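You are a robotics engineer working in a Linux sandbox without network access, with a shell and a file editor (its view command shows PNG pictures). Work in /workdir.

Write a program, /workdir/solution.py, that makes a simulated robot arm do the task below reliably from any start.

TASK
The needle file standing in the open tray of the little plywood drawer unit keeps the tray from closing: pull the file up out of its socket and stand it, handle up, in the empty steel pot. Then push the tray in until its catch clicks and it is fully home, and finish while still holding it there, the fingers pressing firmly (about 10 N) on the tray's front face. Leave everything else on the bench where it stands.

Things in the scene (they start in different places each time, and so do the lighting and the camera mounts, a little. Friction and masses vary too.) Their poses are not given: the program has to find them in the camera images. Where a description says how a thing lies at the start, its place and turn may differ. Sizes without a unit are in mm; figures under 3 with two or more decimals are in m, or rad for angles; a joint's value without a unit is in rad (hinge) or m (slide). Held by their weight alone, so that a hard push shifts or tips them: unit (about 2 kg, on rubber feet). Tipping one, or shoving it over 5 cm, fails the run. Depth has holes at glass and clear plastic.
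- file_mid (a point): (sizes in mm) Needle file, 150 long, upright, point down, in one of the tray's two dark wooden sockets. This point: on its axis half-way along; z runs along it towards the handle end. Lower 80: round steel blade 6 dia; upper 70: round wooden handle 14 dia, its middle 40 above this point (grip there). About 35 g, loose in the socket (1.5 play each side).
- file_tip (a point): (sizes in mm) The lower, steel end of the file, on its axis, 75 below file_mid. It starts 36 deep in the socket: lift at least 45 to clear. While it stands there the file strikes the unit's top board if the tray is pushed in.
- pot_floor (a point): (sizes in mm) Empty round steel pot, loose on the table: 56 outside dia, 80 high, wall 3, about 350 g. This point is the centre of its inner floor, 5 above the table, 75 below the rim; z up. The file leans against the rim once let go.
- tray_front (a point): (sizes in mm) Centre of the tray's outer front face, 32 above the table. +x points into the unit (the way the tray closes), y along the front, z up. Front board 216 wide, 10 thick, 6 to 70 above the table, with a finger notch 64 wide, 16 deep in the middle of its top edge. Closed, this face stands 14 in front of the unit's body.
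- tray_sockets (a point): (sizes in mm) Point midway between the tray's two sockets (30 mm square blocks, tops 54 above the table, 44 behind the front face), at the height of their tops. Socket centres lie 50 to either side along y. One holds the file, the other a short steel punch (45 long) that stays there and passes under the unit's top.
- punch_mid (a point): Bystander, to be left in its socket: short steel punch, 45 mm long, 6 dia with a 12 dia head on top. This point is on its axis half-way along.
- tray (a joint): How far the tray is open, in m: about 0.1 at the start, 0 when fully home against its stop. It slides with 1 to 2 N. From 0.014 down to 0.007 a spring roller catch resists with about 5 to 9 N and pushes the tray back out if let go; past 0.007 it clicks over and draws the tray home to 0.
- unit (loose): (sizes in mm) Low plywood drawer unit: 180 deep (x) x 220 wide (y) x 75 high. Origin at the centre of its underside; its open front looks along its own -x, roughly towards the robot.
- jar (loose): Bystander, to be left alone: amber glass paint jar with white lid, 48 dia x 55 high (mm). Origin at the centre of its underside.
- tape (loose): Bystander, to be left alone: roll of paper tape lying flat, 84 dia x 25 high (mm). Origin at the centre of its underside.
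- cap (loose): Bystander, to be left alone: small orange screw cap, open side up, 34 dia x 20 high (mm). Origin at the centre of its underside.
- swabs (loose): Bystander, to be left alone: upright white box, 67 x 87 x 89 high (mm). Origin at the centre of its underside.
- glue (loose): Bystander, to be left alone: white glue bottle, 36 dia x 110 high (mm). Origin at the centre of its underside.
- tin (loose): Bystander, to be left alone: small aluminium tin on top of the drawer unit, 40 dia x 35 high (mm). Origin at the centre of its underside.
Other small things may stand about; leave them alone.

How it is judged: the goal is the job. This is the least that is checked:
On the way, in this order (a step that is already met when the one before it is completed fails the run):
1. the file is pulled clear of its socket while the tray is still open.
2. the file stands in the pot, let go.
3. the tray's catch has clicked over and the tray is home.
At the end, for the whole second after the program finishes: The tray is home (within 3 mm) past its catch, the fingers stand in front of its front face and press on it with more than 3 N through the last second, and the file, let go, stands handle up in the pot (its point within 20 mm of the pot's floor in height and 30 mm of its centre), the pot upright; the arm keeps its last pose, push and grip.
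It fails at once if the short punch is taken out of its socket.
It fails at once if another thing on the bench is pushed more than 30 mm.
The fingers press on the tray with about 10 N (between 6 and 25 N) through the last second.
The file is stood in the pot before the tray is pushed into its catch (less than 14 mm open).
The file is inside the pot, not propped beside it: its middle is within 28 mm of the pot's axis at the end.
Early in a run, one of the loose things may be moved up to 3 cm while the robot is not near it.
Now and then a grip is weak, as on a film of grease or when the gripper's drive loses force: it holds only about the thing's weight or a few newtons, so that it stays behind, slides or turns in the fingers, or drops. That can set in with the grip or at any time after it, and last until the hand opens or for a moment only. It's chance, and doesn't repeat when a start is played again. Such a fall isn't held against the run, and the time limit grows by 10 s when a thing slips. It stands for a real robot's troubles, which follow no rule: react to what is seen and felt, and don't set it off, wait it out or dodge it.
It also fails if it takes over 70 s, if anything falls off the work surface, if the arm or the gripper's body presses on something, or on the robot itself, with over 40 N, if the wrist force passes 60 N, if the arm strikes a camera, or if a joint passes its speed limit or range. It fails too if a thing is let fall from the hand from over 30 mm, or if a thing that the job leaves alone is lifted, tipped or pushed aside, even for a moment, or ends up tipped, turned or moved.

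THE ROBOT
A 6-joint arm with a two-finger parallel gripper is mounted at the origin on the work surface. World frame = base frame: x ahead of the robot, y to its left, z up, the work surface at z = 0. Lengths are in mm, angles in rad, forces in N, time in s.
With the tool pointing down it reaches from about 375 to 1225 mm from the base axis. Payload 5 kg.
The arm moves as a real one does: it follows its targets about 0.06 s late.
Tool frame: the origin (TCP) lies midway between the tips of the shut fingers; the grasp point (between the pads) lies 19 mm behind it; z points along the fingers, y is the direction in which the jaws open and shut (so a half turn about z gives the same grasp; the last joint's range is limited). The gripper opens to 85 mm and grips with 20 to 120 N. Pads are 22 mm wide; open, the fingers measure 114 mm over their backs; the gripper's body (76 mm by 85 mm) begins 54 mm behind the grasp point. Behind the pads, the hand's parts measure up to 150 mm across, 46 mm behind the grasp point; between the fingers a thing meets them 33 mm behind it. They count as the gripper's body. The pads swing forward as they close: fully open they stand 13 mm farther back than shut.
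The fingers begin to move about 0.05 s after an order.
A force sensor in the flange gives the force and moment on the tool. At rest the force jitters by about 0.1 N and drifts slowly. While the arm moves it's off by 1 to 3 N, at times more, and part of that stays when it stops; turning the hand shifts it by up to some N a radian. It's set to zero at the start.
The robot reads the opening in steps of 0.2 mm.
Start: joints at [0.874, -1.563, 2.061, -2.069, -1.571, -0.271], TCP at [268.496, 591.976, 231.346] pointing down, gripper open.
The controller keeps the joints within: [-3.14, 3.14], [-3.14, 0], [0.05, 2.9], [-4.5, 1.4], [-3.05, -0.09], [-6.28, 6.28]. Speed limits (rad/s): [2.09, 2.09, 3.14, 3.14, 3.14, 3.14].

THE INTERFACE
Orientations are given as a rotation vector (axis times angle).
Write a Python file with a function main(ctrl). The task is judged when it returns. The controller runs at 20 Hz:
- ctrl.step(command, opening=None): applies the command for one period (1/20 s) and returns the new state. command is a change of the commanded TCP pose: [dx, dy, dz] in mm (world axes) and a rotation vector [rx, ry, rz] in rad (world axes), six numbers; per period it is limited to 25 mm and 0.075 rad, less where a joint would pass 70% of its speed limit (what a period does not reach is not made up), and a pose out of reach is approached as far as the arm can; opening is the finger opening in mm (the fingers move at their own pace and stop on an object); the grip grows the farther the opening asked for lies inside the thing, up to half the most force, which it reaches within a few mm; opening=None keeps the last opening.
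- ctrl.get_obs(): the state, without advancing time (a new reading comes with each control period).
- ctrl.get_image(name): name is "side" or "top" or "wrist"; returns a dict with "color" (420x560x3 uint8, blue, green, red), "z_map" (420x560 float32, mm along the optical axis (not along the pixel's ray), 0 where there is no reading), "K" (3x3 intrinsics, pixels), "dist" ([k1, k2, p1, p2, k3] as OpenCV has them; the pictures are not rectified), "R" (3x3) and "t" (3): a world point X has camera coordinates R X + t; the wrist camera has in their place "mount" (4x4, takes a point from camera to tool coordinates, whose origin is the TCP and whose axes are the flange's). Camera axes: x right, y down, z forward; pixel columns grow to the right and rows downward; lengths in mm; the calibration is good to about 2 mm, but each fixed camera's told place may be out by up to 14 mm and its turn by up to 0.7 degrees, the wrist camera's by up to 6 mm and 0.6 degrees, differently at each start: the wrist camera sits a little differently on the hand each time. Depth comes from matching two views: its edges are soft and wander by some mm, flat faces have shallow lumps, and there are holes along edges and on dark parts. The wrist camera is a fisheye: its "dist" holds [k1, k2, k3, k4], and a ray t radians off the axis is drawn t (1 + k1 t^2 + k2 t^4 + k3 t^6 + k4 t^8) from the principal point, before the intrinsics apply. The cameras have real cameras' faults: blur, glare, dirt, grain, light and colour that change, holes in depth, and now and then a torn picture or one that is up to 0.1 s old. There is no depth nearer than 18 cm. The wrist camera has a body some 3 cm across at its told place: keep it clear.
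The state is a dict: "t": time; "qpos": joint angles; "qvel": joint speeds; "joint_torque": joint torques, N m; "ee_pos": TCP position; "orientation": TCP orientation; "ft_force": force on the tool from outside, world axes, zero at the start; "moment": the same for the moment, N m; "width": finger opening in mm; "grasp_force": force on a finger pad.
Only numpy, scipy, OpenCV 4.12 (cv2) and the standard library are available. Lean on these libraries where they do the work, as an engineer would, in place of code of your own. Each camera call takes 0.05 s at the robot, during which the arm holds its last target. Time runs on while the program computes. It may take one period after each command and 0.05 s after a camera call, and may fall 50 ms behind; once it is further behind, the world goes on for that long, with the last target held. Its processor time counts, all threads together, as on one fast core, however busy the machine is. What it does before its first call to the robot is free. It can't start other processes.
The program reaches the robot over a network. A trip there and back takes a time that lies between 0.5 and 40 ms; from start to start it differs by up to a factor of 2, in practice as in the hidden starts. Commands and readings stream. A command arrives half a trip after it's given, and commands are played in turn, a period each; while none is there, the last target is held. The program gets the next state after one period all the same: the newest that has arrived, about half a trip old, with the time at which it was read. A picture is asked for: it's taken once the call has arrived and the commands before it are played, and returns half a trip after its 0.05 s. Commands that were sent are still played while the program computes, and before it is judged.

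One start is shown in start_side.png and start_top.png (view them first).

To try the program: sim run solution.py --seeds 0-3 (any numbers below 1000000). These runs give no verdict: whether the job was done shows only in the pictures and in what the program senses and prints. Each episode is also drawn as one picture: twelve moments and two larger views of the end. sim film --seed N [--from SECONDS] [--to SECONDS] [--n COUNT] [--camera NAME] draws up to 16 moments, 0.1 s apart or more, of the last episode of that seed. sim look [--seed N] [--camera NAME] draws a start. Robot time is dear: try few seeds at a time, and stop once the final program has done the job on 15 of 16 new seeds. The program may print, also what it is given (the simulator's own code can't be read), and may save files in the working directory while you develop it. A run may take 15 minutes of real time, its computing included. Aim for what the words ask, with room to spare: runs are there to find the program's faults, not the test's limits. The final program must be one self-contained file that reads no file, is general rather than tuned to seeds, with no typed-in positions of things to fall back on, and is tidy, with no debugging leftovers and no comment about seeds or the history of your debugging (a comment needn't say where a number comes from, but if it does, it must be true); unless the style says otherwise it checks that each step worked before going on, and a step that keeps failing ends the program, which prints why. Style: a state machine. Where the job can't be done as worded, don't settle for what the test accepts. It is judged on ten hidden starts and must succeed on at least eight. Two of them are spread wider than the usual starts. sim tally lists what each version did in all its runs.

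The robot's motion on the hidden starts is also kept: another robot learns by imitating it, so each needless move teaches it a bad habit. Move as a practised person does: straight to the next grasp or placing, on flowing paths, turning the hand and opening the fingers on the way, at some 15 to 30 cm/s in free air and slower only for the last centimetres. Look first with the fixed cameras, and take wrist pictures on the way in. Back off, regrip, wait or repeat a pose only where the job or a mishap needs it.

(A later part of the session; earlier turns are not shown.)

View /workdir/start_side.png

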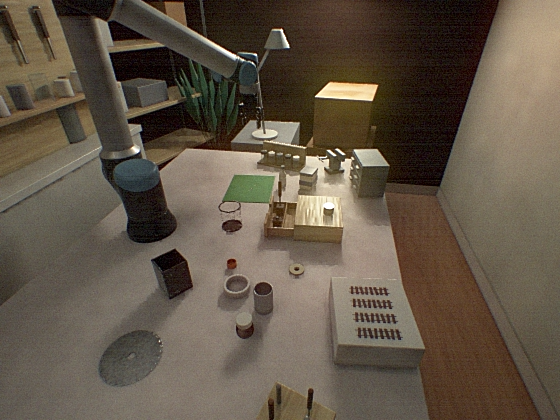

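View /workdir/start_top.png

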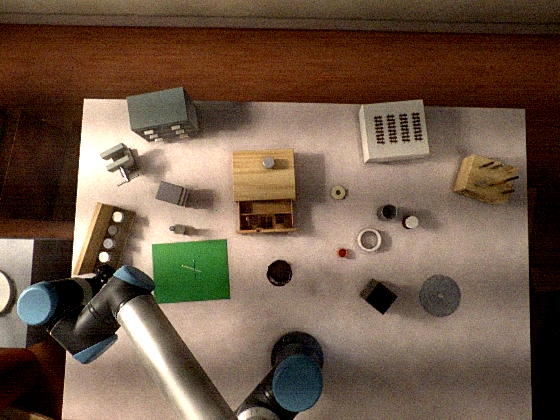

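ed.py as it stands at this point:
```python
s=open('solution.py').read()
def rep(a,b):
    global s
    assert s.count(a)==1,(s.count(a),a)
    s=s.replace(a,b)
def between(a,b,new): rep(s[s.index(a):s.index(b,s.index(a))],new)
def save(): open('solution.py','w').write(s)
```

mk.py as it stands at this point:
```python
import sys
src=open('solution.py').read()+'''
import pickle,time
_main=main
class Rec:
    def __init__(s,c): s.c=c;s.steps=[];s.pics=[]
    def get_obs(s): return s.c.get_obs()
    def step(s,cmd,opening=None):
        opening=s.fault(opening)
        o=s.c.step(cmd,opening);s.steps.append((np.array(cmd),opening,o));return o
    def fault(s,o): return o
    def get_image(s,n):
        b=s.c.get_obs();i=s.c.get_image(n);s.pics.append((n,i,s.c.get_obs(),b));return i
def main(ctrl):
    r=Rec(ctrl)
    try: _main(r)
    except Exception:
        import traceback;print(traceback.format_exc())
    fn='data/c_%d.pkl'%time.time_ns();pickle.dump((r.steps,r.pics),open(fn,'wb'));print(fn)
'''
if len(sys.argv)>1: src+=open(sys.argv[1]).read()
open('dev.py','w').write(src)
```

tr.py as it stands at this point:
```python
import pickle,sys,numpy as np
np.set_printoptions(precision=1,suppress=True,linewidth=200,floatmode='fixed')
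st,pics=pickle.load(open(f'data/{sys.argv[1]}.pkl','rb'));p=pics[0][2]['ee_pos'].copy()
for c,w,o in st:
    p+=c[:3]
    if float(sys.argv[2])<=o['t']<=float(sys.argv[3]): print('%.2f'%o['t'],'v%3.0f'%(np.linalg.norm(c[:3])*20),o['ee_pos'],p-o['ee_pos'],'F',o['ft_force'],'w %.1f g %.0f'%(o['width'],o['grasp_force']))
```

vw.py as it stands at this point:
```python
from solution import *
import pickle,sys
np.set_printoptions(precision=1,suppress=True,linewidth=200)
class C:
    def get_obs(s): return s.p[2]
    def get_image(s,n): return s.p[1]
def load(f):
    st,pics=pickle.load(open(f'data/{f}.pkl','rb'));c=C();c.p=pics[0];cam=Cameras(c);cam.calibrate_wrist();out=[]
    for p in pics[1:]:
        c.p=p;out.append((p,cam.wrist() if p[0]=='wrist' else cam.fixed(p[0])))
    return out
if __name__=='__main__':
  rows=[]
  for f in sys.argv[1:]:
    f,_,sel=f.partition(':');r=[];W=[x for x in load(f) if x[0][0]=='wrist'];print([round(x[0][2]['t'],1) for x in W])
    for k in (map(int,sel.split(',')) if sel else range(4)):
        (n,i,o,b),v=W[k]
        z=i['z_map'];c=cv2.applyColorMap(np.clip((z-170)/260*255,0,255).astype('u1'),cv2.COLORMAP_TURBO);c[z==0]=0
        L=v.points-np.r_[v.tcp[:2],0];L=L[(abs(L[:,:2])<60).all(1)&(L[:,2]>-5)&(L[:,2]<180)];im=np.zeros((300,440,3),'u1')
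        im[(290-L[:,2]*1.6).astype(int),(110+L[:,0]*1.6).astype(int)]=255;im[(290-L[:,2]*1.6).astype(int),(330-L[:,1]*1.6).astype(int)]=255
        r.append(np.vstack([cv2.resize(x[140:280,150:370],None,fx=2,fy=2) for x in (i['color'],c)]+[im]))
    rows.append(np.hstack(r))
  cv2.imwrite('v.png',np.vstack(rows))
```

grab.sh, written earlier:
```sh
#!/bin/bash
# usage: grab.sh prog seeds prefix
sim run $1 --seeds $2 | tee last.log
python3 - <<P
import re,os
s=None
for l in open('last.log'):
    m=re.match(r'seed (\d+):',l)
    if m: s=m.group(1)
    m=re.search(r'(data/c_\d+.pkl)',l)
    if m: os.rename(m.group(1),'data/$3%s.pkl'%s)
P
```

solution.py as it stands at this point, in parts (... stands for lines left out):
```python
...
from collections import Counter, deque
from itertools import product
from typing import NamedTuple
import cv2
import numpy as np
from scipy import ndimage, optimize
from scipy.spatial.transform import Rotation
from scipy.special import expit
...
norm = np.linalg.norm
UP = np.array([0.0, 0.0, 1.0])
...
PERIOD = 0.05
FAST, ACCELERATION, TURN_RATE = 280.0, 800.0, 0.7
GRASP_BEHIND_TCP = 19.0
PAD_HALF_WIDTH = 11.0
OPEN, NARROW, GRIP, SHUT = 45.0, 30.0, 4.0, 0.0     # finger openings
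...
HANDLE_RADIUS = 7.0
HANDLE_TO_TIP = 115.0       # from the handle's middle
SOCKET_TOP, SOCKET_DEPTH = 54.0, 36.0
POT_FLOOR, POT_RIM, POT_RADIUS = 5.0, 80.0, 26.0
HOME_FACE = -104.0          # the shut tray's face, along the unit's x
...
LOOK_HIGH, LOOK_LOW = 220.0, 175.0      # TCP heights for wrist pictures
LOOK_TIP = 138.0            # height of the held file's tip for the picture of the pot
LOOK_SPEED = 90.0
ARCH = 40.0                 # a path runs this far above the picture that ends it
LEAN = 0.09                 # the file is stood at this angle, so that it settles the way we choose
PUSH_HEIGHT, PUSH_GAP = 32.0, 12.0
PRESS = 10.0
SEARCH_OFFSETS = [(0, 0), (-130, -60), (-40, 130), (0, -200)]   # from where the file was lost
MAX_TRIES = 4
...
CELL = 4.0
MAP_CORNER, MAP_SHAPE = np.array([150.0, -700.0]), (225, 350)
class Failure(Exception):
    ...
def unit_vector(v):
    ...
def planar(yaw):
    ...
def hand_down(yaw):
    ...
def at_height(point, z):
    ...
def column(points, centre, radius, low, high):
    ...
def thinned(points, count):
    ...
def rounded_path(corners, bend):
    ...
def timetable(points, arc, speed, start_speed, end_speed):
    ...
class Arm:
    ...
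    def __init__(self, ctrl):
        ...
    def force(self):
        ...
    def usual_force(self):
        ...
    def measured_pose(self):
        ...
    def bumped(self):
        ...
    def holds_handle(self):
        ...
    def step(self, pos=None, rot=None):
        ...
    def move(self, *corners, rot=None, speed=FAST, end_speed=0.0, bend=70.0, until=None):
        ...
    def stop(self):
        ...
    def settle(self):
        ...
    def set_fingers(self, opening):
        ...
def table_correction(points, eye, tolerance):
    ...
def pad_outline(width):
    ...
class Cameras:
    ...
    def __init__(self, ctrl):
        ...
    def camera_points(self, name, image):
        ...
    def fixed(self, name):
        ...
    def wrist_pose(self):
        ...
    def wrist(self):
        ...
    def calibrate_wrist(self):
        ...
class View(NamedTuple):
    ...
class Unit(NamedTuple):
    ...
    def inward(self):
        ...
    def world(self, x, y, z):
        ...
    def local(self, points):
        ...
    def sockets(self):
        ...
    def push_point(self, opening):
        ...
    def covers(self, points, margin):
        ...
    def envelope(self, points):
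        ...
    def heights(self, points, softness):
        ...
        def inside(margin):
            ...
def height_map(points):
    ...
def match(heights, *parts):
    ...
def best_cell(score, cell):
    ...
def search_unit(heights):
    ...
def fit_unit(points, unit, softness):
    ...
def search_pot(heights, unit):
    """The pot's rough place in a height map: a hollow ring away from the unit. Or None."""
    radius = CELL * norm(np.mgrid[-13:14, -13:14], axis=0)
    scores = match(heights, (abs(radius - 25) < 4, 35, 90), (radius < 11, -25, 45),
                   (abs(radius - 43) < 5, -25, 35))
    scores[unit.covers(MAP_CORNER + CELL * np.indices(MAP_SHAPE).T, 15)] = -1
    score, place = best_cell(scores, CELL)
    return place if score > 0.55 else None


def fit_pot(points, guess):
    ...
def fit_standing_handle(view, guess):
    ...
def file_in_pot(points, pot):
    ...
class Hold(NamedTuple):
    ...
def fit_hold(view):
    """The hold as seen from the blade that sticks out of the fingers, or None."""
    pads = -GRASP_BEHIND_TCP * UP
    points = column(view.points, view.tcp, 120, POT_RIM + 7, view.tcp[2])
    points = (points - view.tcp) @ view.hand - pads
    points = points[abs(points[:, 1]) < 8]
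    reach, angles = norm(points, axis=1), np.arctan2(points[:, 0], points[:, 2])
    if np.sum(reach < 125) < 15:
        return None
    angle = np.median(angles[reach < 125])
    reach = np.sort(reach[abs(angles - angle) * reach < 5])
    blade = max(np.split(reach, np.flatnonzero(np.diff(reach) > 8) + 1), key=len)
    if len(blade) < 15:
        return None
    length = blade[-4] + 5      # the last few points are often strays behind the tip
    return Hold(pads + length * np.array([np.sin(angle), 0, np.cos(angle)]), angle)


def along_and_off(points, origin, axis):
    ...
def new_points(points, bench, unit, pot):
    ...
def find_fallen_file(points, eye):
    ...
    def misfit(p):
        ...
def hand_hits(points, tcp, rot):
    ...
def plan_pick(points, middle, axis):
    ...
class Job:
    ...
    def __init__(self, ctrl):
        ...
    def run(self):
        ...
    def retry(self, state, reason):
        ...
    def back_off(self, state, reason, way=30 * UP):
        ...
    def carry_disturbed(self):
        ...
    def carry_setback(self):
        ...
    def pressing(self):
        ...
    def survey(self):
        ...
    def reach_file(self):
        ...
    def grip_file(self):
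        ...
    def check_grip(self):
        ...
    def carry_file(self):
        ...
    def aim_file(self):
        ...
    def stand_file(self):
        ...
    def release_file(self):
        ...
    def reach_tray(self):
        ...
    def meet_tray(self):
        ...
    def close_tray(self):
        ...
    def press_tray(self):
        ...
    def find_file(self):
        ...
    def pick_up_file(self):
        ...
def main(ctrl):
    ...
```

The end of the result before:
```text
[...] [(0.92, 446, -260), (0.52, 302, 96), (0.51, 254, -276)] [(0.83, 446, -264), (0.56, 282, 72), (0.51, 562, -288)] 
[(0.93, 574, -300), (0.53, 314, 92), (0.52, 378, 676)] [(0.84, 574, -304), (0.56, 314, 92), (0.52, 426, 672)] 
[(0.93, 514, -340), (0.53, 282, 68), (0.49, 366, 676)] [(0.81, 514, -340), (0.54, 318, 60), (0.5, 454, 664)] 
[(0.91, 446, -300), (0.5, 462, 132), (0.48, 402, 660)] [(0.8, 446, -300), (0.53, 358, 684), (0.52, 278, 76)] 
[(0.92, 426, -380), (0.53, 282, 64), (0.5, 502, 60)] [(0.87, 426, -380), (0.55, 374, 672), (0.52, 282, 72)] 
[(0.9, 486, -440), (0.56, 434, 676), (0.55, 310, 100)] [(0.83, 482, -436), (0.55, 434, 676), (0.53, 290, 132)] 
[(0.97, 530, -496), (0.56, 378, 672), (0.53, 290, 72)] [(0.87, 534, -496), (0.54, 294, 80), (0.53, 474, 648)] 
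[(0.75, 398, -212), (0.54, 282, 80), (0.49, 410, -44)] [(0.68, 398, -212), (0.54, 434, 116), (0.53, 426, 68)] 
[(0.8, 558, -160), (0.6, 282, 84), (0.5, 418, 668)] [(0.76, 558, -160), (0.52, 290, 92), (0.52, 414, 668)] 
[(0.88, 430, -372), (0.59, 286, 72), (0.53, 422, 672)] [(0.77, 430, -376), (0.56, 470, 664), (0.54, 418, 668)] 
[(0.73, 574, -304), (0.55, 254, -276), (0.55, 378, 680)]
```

```bash
cd /workdir; python3 - <<'E'
from ed import *
rep("blade[-4] + 5 ","blade[-4] + 10")
rep("score > 0.55 else","score > 0.62 else")
save()
t=open('mk.py').read()
t=t.replace("    fn='data","    F=[r.step(np.zeros(6))['ft_force'] for _ in range(20)];print('hold drift',(F[-1]-F[0]).round(1),'pad',round(r.steps[-1][2]['grasp_force'],1))\n    fn='data")
open('mk.py','w').write(t)
E
python3 mk.py; ./grab.sh dev.py 4,7,11 r; python3 tr.py r4 6.9 8.2|cut -c1-100;python3 tr.py r4 12.4 30|cut -c1-100
```

```text
seed 4: ran (16.4 s, 0.28 s of it while the program computed)
  peaks (forces smoothed over 0.04 s; joint_speed as a share of its limit): {'wrist_N': 14.35, 'joint_speed': 0.3}
  printed:
      0.0 s  survey
      0.0 s  reach_file
      2.8 s  grip_file
      3.6 s  check_grip
      4.0 s  carry_file
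      6.5 s  aim_file
      6.5 s  stand_file
      8.0 s  release_file
      8.8 s  reach_tray
     10.7 s  meet_tray
     11.5 s  close_tray
     12.9 s  press_tray
    Done: the file stands in the pot, the tray is held home with 9.6 N.
    hold drift [ 0.2 -0.1 -0.1] pad 5.0
    data/c_1799217457379492540.pkl
seed 7: ran (16.57 s, 0.19 s of it while the program computed)
  peaks (forces smoothed over 0.04 s; joint_speed as a share of its limit): {'wrist_N': 14.78, 'joint_speed': 0.32}
  printed:
      0.0 s  survey
      0.0 s  reach_file
      2.6 s  grip_file
      3.4 s  check_grip
      3.7 s  carry_file
      6.4 s  aim_file
      6.4 s  stand_file
      7.9 s  release_file
      8.7 s  reach_tray
     11.1 s  meet_tray
     11.9 s  close_tray
     13.3 s  press_tray
    Done: the file stands in the pot, the tray is held home with 9.7 N.
    hold drift [-0.  -0.1  0. ] pad 5.2
    data/c_1799217455870449384.pkl
seed 11: ran (15.22 s, 0.19 s of it while the program computed)
  peaks (forces smoothed over 0.04 s; joint_speed as a share of its limit): {'wrist_N': 13.08, 'joint_speed': 0.36}
  printed:
      0.0 s  survey
      0.0 s  reach_file
      2.8 s  grip_file
      3.6 s  check_grip
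      3.9 s  carry_file
      5.9 s  aim_file
      5.9 s  stand_file
      7.5 s  release_file
      8.3 s  reach_tray
      9.7 s  meet_tray
     10.5 s  close_tray
     11.9 s  press_tray
    Done: the file stands in the pot, the tray is held home with 9.6 N.
    hold drift [ 0.1 -0.1 -0. ] pad 4.6
    data/c_1799217454643150533.pkl
seed 4 drawn, picture: /workdir/pics/film_27_4.png
seed 7 drawn, picture: /workdir/pics/film_27_7.png
seed 11 drawn, picture: /workdir/pics/film_27_11.png
3 run
6.93 v189 [ 468.8 -281.4  177.3] [ -0.0   0.0 -12.7] F [2.3 6.8 1.2] w 12.6 g 58
6.98 v189 [ 468.8 -281.4  167.9] [ -0.0   0.0 -12.7] F [2.7 5.4 0.5] w 12.6 g 58
7.03 v189 [ 468.8 -281.4  158.5] [ -0.0   0.0 -12.7] F [0.8 4.9 0.0] w 12.6 g 58
7.08 v188 [ 468.8 -281.4  149.1] [ -0.0   0.0 -12.7] F [ 0.5  5.1 -1.1] w 12.6 g 58
7.13 v168 [ 468.8 -281.3  139.7] [ -0.0  -0.0 -11.7] F [ 1.1  4.5 -1.2] w 12.6 g 58
7.18 v128 [ 468.7 -281.3  130.9] [ 0.1 -0.1 -9.4] F [ 0.9  4.5 -1.1] w 12.6 g 58
7.23 v 88 [ 468.6 -281.2  123.7] [ 0.2 -0.2 -6.6] F [ 0.1  4.5 -1.3] w 12.6 g 58
7.28 v 50 [ 468.6 -281.1  118.5] [ 0.2 -0.2 -3.9] F [ 1.3  5.1 -1.0] w 12.6 g 58
7.33 v 31 [ 468.6 -281.1  115.3] [ 0.2 -0.3 -2.2] F [ 1.2  5.5 -0.5] w 12.6 g 58
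7.38 v 31 [ 468.6 -281.2  113.3] [ 0.2 -0.2 -1.8] F [ 0.3  4.9 -0.3] w 12.6 g 58
7.43 v 31 [ 468.7 -281.2  111.8] [ 0.1 -0.1 -1.8] F [ 0.3  5.2 -0.2] w 12.6 g 58
7.48 v 31 [ 468.7 -281.3  110.4] [ 0.1 -0.0 -1.9] F [0.1 4.7 0.4] w 12.6 g 58
7.53 v 31 [ 468.8 -281.3  108.9] [ 0.0 -0.0 -2.0] F [0.5 5.2 0.1] w 12.6 g 58
7.58 v 31 [ 468.8 -281.3  107.4] [ 0.0 -0.0 -2.0] F [ 0.1  5.0 -0.2] w 12.6 g 58
7.63 v 31 [ 468.8 -281.3  105.9] [ 0.0 -0.0 -2.0] F [ 0.3  5.3 -0.1] w 12.6 g 58
7.68 v 24 [ 468.8 -281.3  104.3] [ 0.0 -0.0 -1.7] F [ 0.8  4.9 -0.1] w 12.6 g 58
7.73 v 12 [ 468.8 -281.3  103.0] [ 0.0 -0.0 -1.0] F [ 0.6  4.8 -0.3] w 12.6 g 58
7.78 v 12 [ 468.7 -281.3  102.1] [ 0.1 -0.1 -0.7] F [ 0.8  5.0 -0.1] w 12.6 g 58
7.83 v 12 [ 468.7 -281.3  101.5] [ 0.0 -0.0 -0.7] F [ 1.0  5.1 -0.3] w 12.6 g 58
7.88 v 12 [ 468.8 -281.3  101.0] [ 0.0 -0.0 -0.7] F [1.8 5.2 0.1] w 12.6 g 58
7.93 v 12 [ 468.8 -281.3  100.4] [ 0.0 -0.0 -0.8] F [0.5 5.8 0.6] w 12.6 g 58
7.98 v 12 [ 468.9 -281.5  100.0] [-0.1  0.1 -0.9] F [-0.0  6.4  9.3] w 12.6 g 59
8.03 v 19 [ 469.1 -281.7   99.8] [-0.2  0.3  0.2] F [-0.4  6.8 13.4] w 12.6 g 60
8.08 v  0 [ 469.1 -281.7  100.0] [-0.2  0.2 -0.1] F [0.0 5.7 4.8] w 12.6 g 59
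8.13 v  0 [ 469.1 -281.7  100.2] [-0.2  0.2 -0.2] F [0.7 5.2 0.1] w 16.0 g 0
8.18 v  0 [ 469.0 -281.5  100.1] [-0.1  0.1 -0.1] F [0.7 5.2 0.1] w 23.4 g 0
12.43 v 26 [593.7  90.5  31.9] [ 1.8 -0.1  0.1] F [-1.7  4.0  0.5] w 0.0 g 1
12.48 v 26 [595.0  90.3  31.9] [ 1.8 -0.1  0.1] F [-1.5  4.3  0.2] w 0.0 g 1
12.53 v 26 [596.2  90.2  31.9] [ 1.8 -0.1  0.1] F [-1.2  3.6  0.4] w 0.0 g 1
12.58 v 26 [597.5  90.1  31.9] [ 1.8 -0.1  0.1] F [-1.2  4.3  0.3] w 0.0 g 1
12.63 v 26 [598.5  89.9  31.8] [ 2.1 -0.2  0.2] F [-9.7  4.5  8.6] w 0.0 g 5
12.68 v 26 [599.7  89.8  31.8] [ 2.2 -0.2  0.2] F [-7.2  4.2  7.2] w 0.0 g 4
12.73 v 26 [601.0  89.7  31.9] [ 2.2 -0.2  0.2] F [-6.8  4.1  5.6] w 0.0 g 3
12.78 v 26 [602.4  89.5  31.9] [ 2.1 -0.2  0.1] F [-5.3  3.6  4.8] w 0.0 g 3
12.83 v 26 [603.7  89.4  31.9] [ 2.1 -0.1  0.1] F [-3.9  3.7  3.0] w 0.0 g 2
12.88 v 25 [605.0  89.3  31.9] [ 2.0 -0.1  0.1] F [-3.0  4.0  2.2] w 0.0 g 2
12.93 v 17 [606.3  89.1  31.9] [ 1.5 -0.0  0.1] F [-2.3  3.6  1.5] w 0.0 g 1
12.98 v  4 [607.3  89.0  32.0] [0.7 0.0 0.1] F [-0.5  4.1  0.9] w 0.0 g 1
13.03 v  5 [607.9  89.0  32.0] [0.4 0.0 0.1] F [-0.6  4.6  0.2] w 0.0 g 0
13.08 v  5 [608.1  88.9  32.0] [0.4 0.0 0.1] F [-0.7  4.9  0.2] w 0.0 g 0
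13.13 v  5 [608.4  88.9  32.0] [0.4 0.0 0.1] F [-0.5  4.6 -0.1] w 0.0 g 0
13.18 v  5 [608.6  88.9  32.0] [ 0.4 -0.0  0.1] F [-0.0  5.0  0.1] w 0.0 g 0
13.23 v  5 [608.9  88.9  32.0] [ 0.4 -0.0  0.0] F [-0.1  5.4  0.1] w 0.0 g 0
13.28 v  5 [609.1  88.9  32.0] [ 0.4 -0.0  0.0] F [0.2 5.8 0.5] w 0.0 g 0
13.33 v  5 [609.4  88.9  32.0] [ 0.4 -0.0  0.0] F [-0.2  5.6  0.4] w 0.0 g 0
13.38 v  5 [609.7  88.8  32.0] [ 0.4 -0.0  0.0] F [-0.1  5.8  0.3] w 0.0 g 0
13.43 v  5 [609.9  88.8  32.0] [ 0.3 -0.0  0.0] F [0.3 5.9 0.0] w 0.0 g 0
13.48 v  5 [610.2  88.8  32.0] [ 0.3 -0.0  0.0] F [0.0 5.5 0.1] w 0.0 g 0
13.53 v  5 [610.5  88.8  32.0] [ 0.3 -0.0  0.0] F [ 0.1  5.4 -0.1] w 0.0 g 0
13.58 v  5 [610.7  88.7  32.0] [ 0.4 -0.0  0.0] F [0.2 5.6 0.1] w 0.0 g 0
13.63 v  5 [611.0  88.7  32.0] [ 0.3 -0.0  0.0] F [0.2 5.6 0.1] w 0.0 g 0
13.68 v  5 [611.2  88.7  32.0] [ 0.4 -0.0  0.0] F [-0.0  5.9  0.2] w 0.0 g 0
13.73 v  5 [611.5  88.7  32.0] [ 0.3 -0.0  0.0] F [ 0.2  5.4 -0.0] w 0.0 g 0
13.78 v  5 [611.8  88.6  32.0] [ 0.3 -0.0  0.0] F [0.1 5.4 0.1] w 0.0 g 0
13.83 v  5 [611.9  88.6  31.9] [ 0.5 -0.1  0.1] F [-5.1  5.6  4.8] w 0.0 g 3
13.88 v  1 [611.9  88.6  31.9] [ 0.5 -0.0  0.1] F [-9.3  5.7  9.0] w 0.0 g 5
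13.93 v  0 [611.9  88.6  31.9] [ 0.5 -0.1  0.2] F [-10.4   5.7  10.3] w 0.0 g 5
13.98 v  0 [612.0  88.6  31.9] [ 0.5 -0.1  0.1] F [-10.3   5.4  10.2] w 0.0 g 5
14.03 v  0 [611.9  88.6  31.9] [ 0.5 -0.1  0.1] F [-10.0   5.4   9.7] w 0.0 g 5
14.08 v  0 [612.0  88.6  31.9] [ 0.5 -0.1  0.1] F [-9.6  5.5  9.4] w 0.0 g 5
14.13 v  0 [611.9  88.6  31.9] [ 0.5 -0.0  0.1] F [-9.8  5.4  9.5] w 0.0 g 5
14.18 v  0 [612.0  88.6  31.9] [ 0.5 -0.1  0.1] F [-9.8  5.5  9.3] w 0.0 g 5
14.23 v  0 [611.9  88.6  31.9] [ 0.5 -0.1  0.1] F [-9.6  5.6  9.4] w 0.0 g 5
14.28 v  0 [611.9  88.6  31.9] [ 0.5 -0.1  0.1] F [-9.6  5.4  9.4] w 0.0 g 5
14.33 v  0 [612.0  88.6  31.9] [ 0.5 -0.1  0.1] F [-9.6  5.4  9.1] w 0.0 g 5
14.38 v  0 [611.9  88.6  31.9] [ 0.5 -0.1  0.1] F [-9.7  5.6  9.4] w 0.0 g 5
14.43 v  0 [612.0  88.6  31.9] [ 0.5 -0.1  0.1] F [-9.7  5.5  9.4] w 0.0 g 5
14.48 v  0 [612.0  88.6  31.9] [ 0.5 -0.1  0.1] F [-9.5  5.5  9.2] w 0.0 g 5
14.53 v  0 [612.0  88.6  31.9] [ 0.5 -0.1  0.1] F [-9.5  5.5  9.5] w 0.0 g 5
14.58 v  0 [612.0  88.6  31.9] [ 0.5 -0.1  0.1] F [-9.5  5.6  9.4] w 0.0 g 5
14.63 v  0 [611.9  88.6  31.9] [ 0.5 -0.1  0.1] F [-9.6  5.6  9.5] w 0.0 g 5
14.68 v  0 [611.9  88.6  31.9] [ 0.5 -0.1  0.1] F [-9.5  5.6  9.3] w 0.0 g 5
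14.73 v  0 [612.0  88.6  31.9] [ 0.5 -0.1  0.1] F [-9.6  5.6  9.3] w 0.0 g 5
14.78 v  0 [611.9  88.6  31.9] [ 0.5 -0.1  0.1] F [-9.6  5.4  9.3] w 0.0 g 5
14.83 v  0 [611.9  88.6  31.9] [ 0.5 -0.0  0.1] F [-9.7  5.5  9.4] w 0.0 g 5
14.88 v  0 [611.9  88.6  31.9] [ 0.5 -0.1  0.1] F [-9.6  5.5  9.3] w 0.0 g 5
14.93 v  0 [612.0  88.6  31.9] [ 0.5 -0.1  0.1] F [-9.6  5.6  9.3] w 0.0 g 5
14.98 v  0 [611.9  88.6  31.9] [ 0.5 -0.0  0.1] F [-9.4  5.4  9.3] w 0.0 g 5
15.03 v  0 [612.0  88.6  31.9] [ 0.5 -0.1  0.1] F [-9.7  5.7  9.4] w 0.0 g 5
15.08 v  0 [612.0  88.6  31.9] [ 0.5 -0.1  0.1] F [-9.6  5.3  9.4] w 0.0 g 5
```

```bash
cd /workdir; cat > fault.sh <<'E'
#!/bin/bash
# fault.sh seeds start_step n_steps opening prefix
cat > f.tmp <<P
def _fault(s,o):
    s.n=getattr(s,'n',0)
    if s.n or (s.steps and s.steps[-1][2]['grasp_force']>30): s.n+=1
    return $4 if $2<=s.n<$2+$3 else o
Rec.fault=_fault
P
python3 mk.py f.tmp; cp dev.py devfault.py; ./grab.sh devfault.py $1 $5
E
chmod +x fault.sh; ./fault.sh 8 2 10 15.5 a; ./fault.sh 9 25 2 14.6 b; ./fault.sh 10,13 32 6 17 c;
```

```text
seed 8: ran (19.22 s, 0.12 s of it while the program computed)
  peaks (forces smoothed over 0.04 s; joint_speed as a share of its limit): {'wrist_N': 12.56, 'joint_speed': 0.31}
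  printed:
      0.0 s  survey
      0.0 s  reach_file
      2.4 s  grip_file
      3.2 s  check_grip
      3.5 s  carry_file
             the file slipped out of the fingers
      4.5 s  find_file
      4.8 s  grip_file
      5.9 s  check_grip
      6.2 s  carry_file
      9.3 s  aim_file
      9.3 s  stand_file
     10.8 s  release_file
     11.6 s  reach_tray
     13.9 s  meet_tray
     14.7 s  close_tray
     16.1 s  press_tray
    Done: the file stands in the pot, the tray is held home with 9.7 N.
    hold drift [-0.1 -0.   0. ] pad 4.7
    data/c_1799217513163265029.pkl
seed 8 drawn, picture: /workdir/pics/film_28_8.png
1 run
seed 9: ran (16.12 s, 0.14 s of it while the program computed)
  peaks (forces smoothed over 0.04 s; joint_speed as a share of its limit): {'wrist_N': 19.6, 'joint_speed': 0.28}
  printed:
      0.0 s  survey
      0.0 s  reach_file
      3.5 s  grip_file
      4.3 s  check_grip
      4.6 s  carry_file
      6.8 s  aim_file
             the file has slid in the fingers
      6.8 s  stand_file
      8.0 s  release_file
      8.7 s  reach_tray
     10.5 s  meet_tray
     11.3 s  close_tray
     12.8 s  press_tray
    Done: the file stands in the pot, the tray is held home with 10.0 N.
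    hold drift [-0.1  0.   0. ] pad 4.9
    data/c_1799217551285220014.pkl
seed 9 drawn, picture: /workdir/pics/film_29_9.png
1 run
seed 10: ran (13.59 s, 0.48 s of it while the program computed)
  peaks (forces smoothed over 0.04 s; joint_speed as a share of its limit): {'wrist_N': 2.42, 'joint_speed': 0.26}
  printed:
      0.0 s  survey
      0.0 s  reach_file
      2.9 s  grip_file
      3.7 s  check_grip
      4.0 s  carry_file
             the file slipped out of the fingers
      6.4 s  find_file
    Stopped: the fallen file lies where the hand cannot take it.
    hold drift [ 0.2 -0.1 -0. ] pad 0.0
    data/c_1799217575323900604.pkl
seed 13: ran (24.18 s, 0.39 s of it while the program computed)
  peaks (forces smoothed over 0.04 s; joint_speed as a share of its limit): {'wrist_N': 13.29, 'joint_speed': 0.48}
  printed:
      0.0 s  survey
      0.0 s  reach_file
      2.5 s  grip_file
      3.3 s  check_grip
      3.6 s  carry_file
             the file slipped out of the fingers
      6.0 s  find_file
      6.2 s  pick_up_file
     10.2 s  check_grip
     10.5 s  carry_file
     13.4 s  aim_file
     13.4 s  stand_file
     15.3 s  release_file
     16.0 s  reach_tray
     18.6 s  meet_tray
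     19.4 s  close_tray
     20.8 s  press_tray
    Done: the file stands in the pot, the tray is held home with 9.5 N.
    hold drift [ 0.3 -0.   0. ] pad 4.8
    data/c_1799217598495953518.pkl
seed 10 drawn, picture: /workdir/pics/film_31_10.png
seed 13 drawn, picture: /workdir/pics/film_31_13.png
2 run
```

View /workdir/pics/film_31_13.png

```bash
cd /workdir; cat > rp.py <<'E'
# replay a recorded run's pictures through the fallen-file search
from vw import *
rows=[]
for f in sys.argv[1:]:
    L=load(f);top=np.vstack([v for p,v in L if p[0]=='top'][:2]);H=height_map(top);u=fit_unit(top,search_unit(H),3);pot=search_pot(H,u)
    W=[x for x in L if x[0][0]=='wrist'];u=fit_unit(W[0][1].points,u,1.5);r=[]
    for (n,i,o,b),v in (W[1:5]):
        u2=fit_unit(v.points,u,1.5);p2=fit_pot(v.points,pot);print(f,round(o['t'],1),v.tcp,'unit',u2 and np.array(u2)-u,'pot',p2)
        if p2 is not None: pot=p2
        N=new_points(column(v.points,v.tcp,330,0,180),H,u,pot);F=find_fallen_file(N,v.eye)
        im=(np.clip(i['color']/np.percentile(i['color'],97),0,1)**.8*255).astype('u1');im=cv2.resize(im,None,fx=1.6,fy=1.6);raw=im.copy()
        R=v.hand@i['mount'][:3,:3]
        pr=lambda X:(cv2.fisheye.projectPoints(((X-v.eye)@R).reshape(-1,1,3),np.zeros(3),np.zeros(3),i['K'],i['dist'])[0][:,0]*1.6).astype(int)
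        im[cv2.resize(i['z_map'],None,fx=1.6,fy=1.6,interpolation=0)==0]//=2
        if len(N): q=pr(N);im[q[:,1],q[:,0]]=(255,0,0)
        if F is not None:
            P=plan_pick(v.points,*F);print('    file',F[0],F[1].round(2).tolist(),P and (P[0],np.degrees(P[2].angle),np.degrees(np.arccos(-P[1].as_matrix()[2,2]))))
            q=pr(F[0]+np.outer([-35,115],F[1]));cv2.arrowedLine(im,tuple(q[0]),tuple(q[1]),(0,0,255),1)
        r.append(np.vstack([raw[150:450,170:620],im[150:450,170:620]]))
    rows.append(np.hstack(r+[r[0]*0]*(4-len(r))))
cv2.imwrite('v.png',np.vstack(rows))
E
python3 rp.py c10 c13; python3 tr.py b9 7.3 8.1
```

View /workdir/v.png

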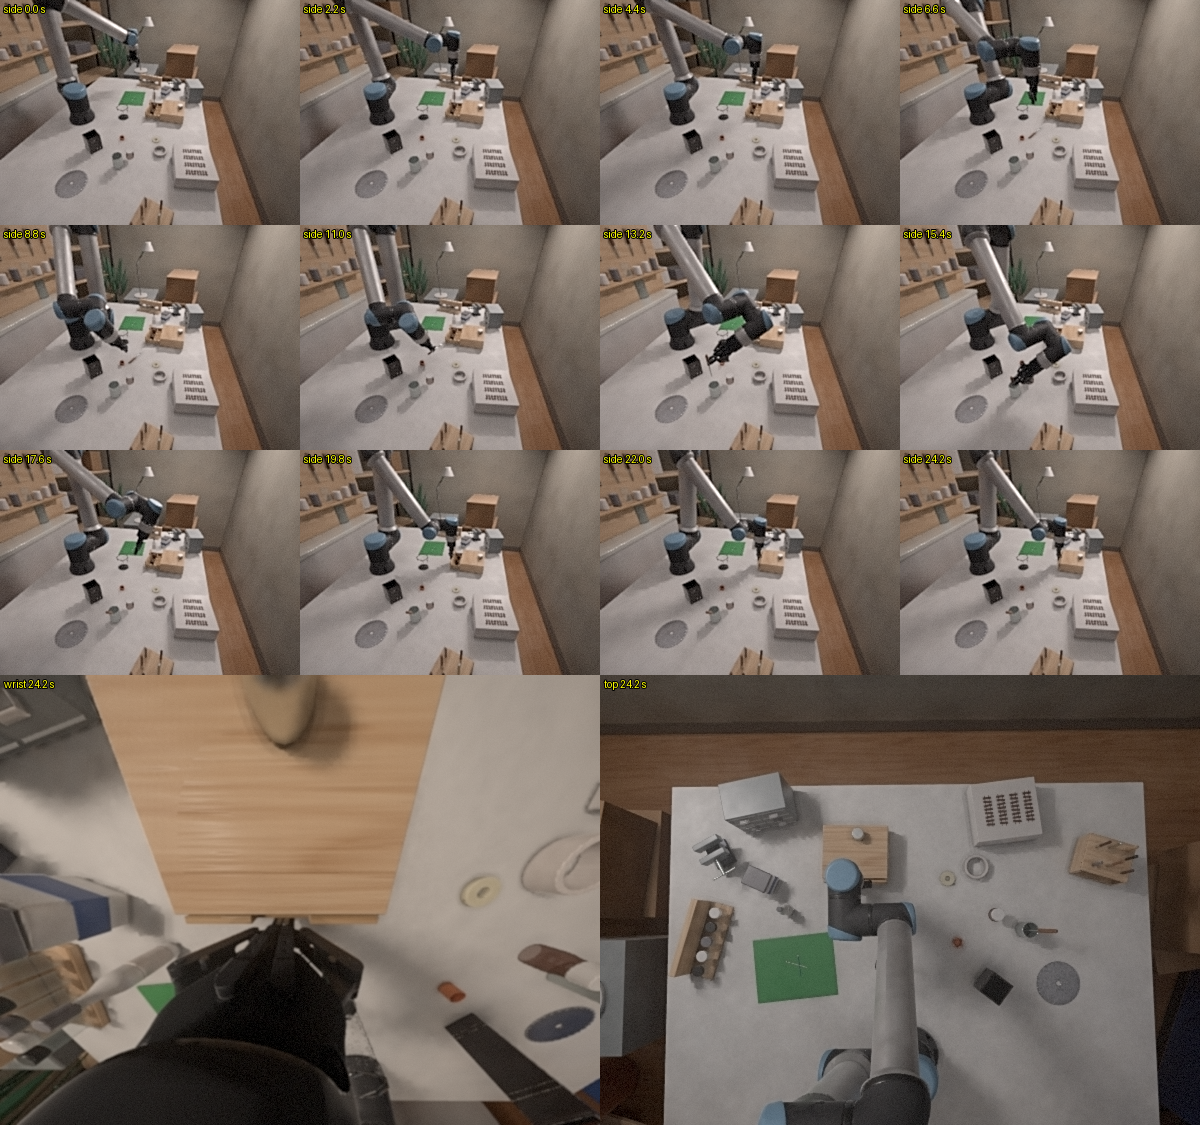

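```text
c10 6.7 [ 558.4 -246.3  273.9] unit [-0.1 -1.3 -0.   0.1] pot None
    file [ 544.6 -237.6    7. ] [0.15, 0.99, 0.01] None
c10 7.9 [ 428.4 -306.8  274.1] unit None pot None
    file [ 546.8 -240.2    7. ] [0.15, 0.99, -0.03] None
c10 9.3 [ 518.5 -116.5  274. ] unit [ 1.1 -0.8  0.   2.2] pot None
    file [ 550.8 -230.6    7. ] [0.23, 0.97, -0.06] (array([ 555.4, -211. ,    5. ]), np.float64(68.0), np.float64(18.63457162844788))
c10 11.2 [ 558.4 -446.6  273.8] unit None pot [ 538.3 -504.4]
    file [ 548.7 -235.7    7. ] [0.18, 0.98, -0.03] None
c13 6.3 [ 471.2 -130.7  273.9] unit [ 3.3 -3.3  0.   3.2] pot None
    file [ 442.9 -122.9    7. ] [0.43, 0.9, -0.0] (array([ 446.3, -115.7,    7. ]), np.float64(59.99999999999999), np.float64(29.85589385960396))
c13 13.4 [ 421.8 -409.7  243.3] unit None pot [ 424.9 -400.8]
c13 16.1 [ 425.3 -410.8  166.8] unit None pot [ 425.3 -401.4]
c13 18.7 [467.6 183.1 181.9] unit [ 0.8 -1.1  0.   1.1] pot None
7.31 v192 [ 490.9 -447.6  188.8] [ -0.0   0.2 -13.2] F [-2.8 -3.6 -0.9] w 11.3 g 59
7.36 v192 [ 490.9 -447.5  179.1] [  0.0   0.1 -13.0] F [-2.2 -4.0 -0.7] w 11.3 g 59
7.41 v173 [ 490.9 -447.4  169.5] [  0.0   0.0 -12.1] F [-2.4 -2.6 -1.0] w 11.3 g 59
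7.46 v132 [ 490.8 -447.3  160.5] [ 0.1 -0.1 -9.7] F [-2.5 -2.2 -1.6] w 11.3 g 59
7.51 v 91 [ 490.7 -447.2  153.1] [ 0.2 -0.2 -6.9] F [-2.7 -3.3 -2.6] w 11.3 g 59
7.56 v 51 [ 490.7 -447.1  147.7] [ 0.2 -0.2 -4.0] F [-3.1 -2.5 -2.4] w 11.3 g 59
7.61 v 31 [ 490.7 -447.1  144.2] [ 0.2 -0.3 -2.1] F [-2.5 -2.1 -1.8] w 11.3 g 59
7.66 v 31 [ 490.7 -447.1  142.2] [ 0.2 -0.3 -1.7] F [-2.6 -2.9 -0.9] w 11.3 g 59
7.71 v 31 [ 490.8 -447.2  140.8] [ 0.1 -0.1 -1.8] F [-1.9 -2.0 -0.5] w 11.3 g 59
7.76 v 31 [ 490.9 -447.3  139.4] [ 0.0 -0.1 -1.9] F [-2.0 -2.1 -0.8] w 11.3 g 59
7.81 v 31 [ 490.9 -447.3  137.9] [ 0.0 -0.0 -2.0] F [-2.0 -2.5 -1.1] w 11.3 g 59
7.86 v 31 [ 490.9 -447.4  136.4] [ 0.0 -0.0 -2.0] F [-1.8 -2.5 -2.0] w 11.3 g 59
7.91 v 31 [ 490.9 -447.4  134.9] [ 0.0 -0.0 -2.1] F [-2.3 -2.4 -1.5] w 11.3 g 59
7.96 v 24 [ 491.1 -447.8  133.8] [-0.2  0.4 -2.2] F [-1.7 -2.8 18.9] w 11.3 g 61
8.01 v 45 [ 491.6 -448.5  133.6] [-0.4  0.7  0.3] F [-1.9 -3.5 21.3] w 11.3 g 61
8.06 v  0 [ 491.6 -448.4  134.1] [-0.4  0.6 -0.3] F [-2.1 -2.0  5.4] w 11.3 g 59
```

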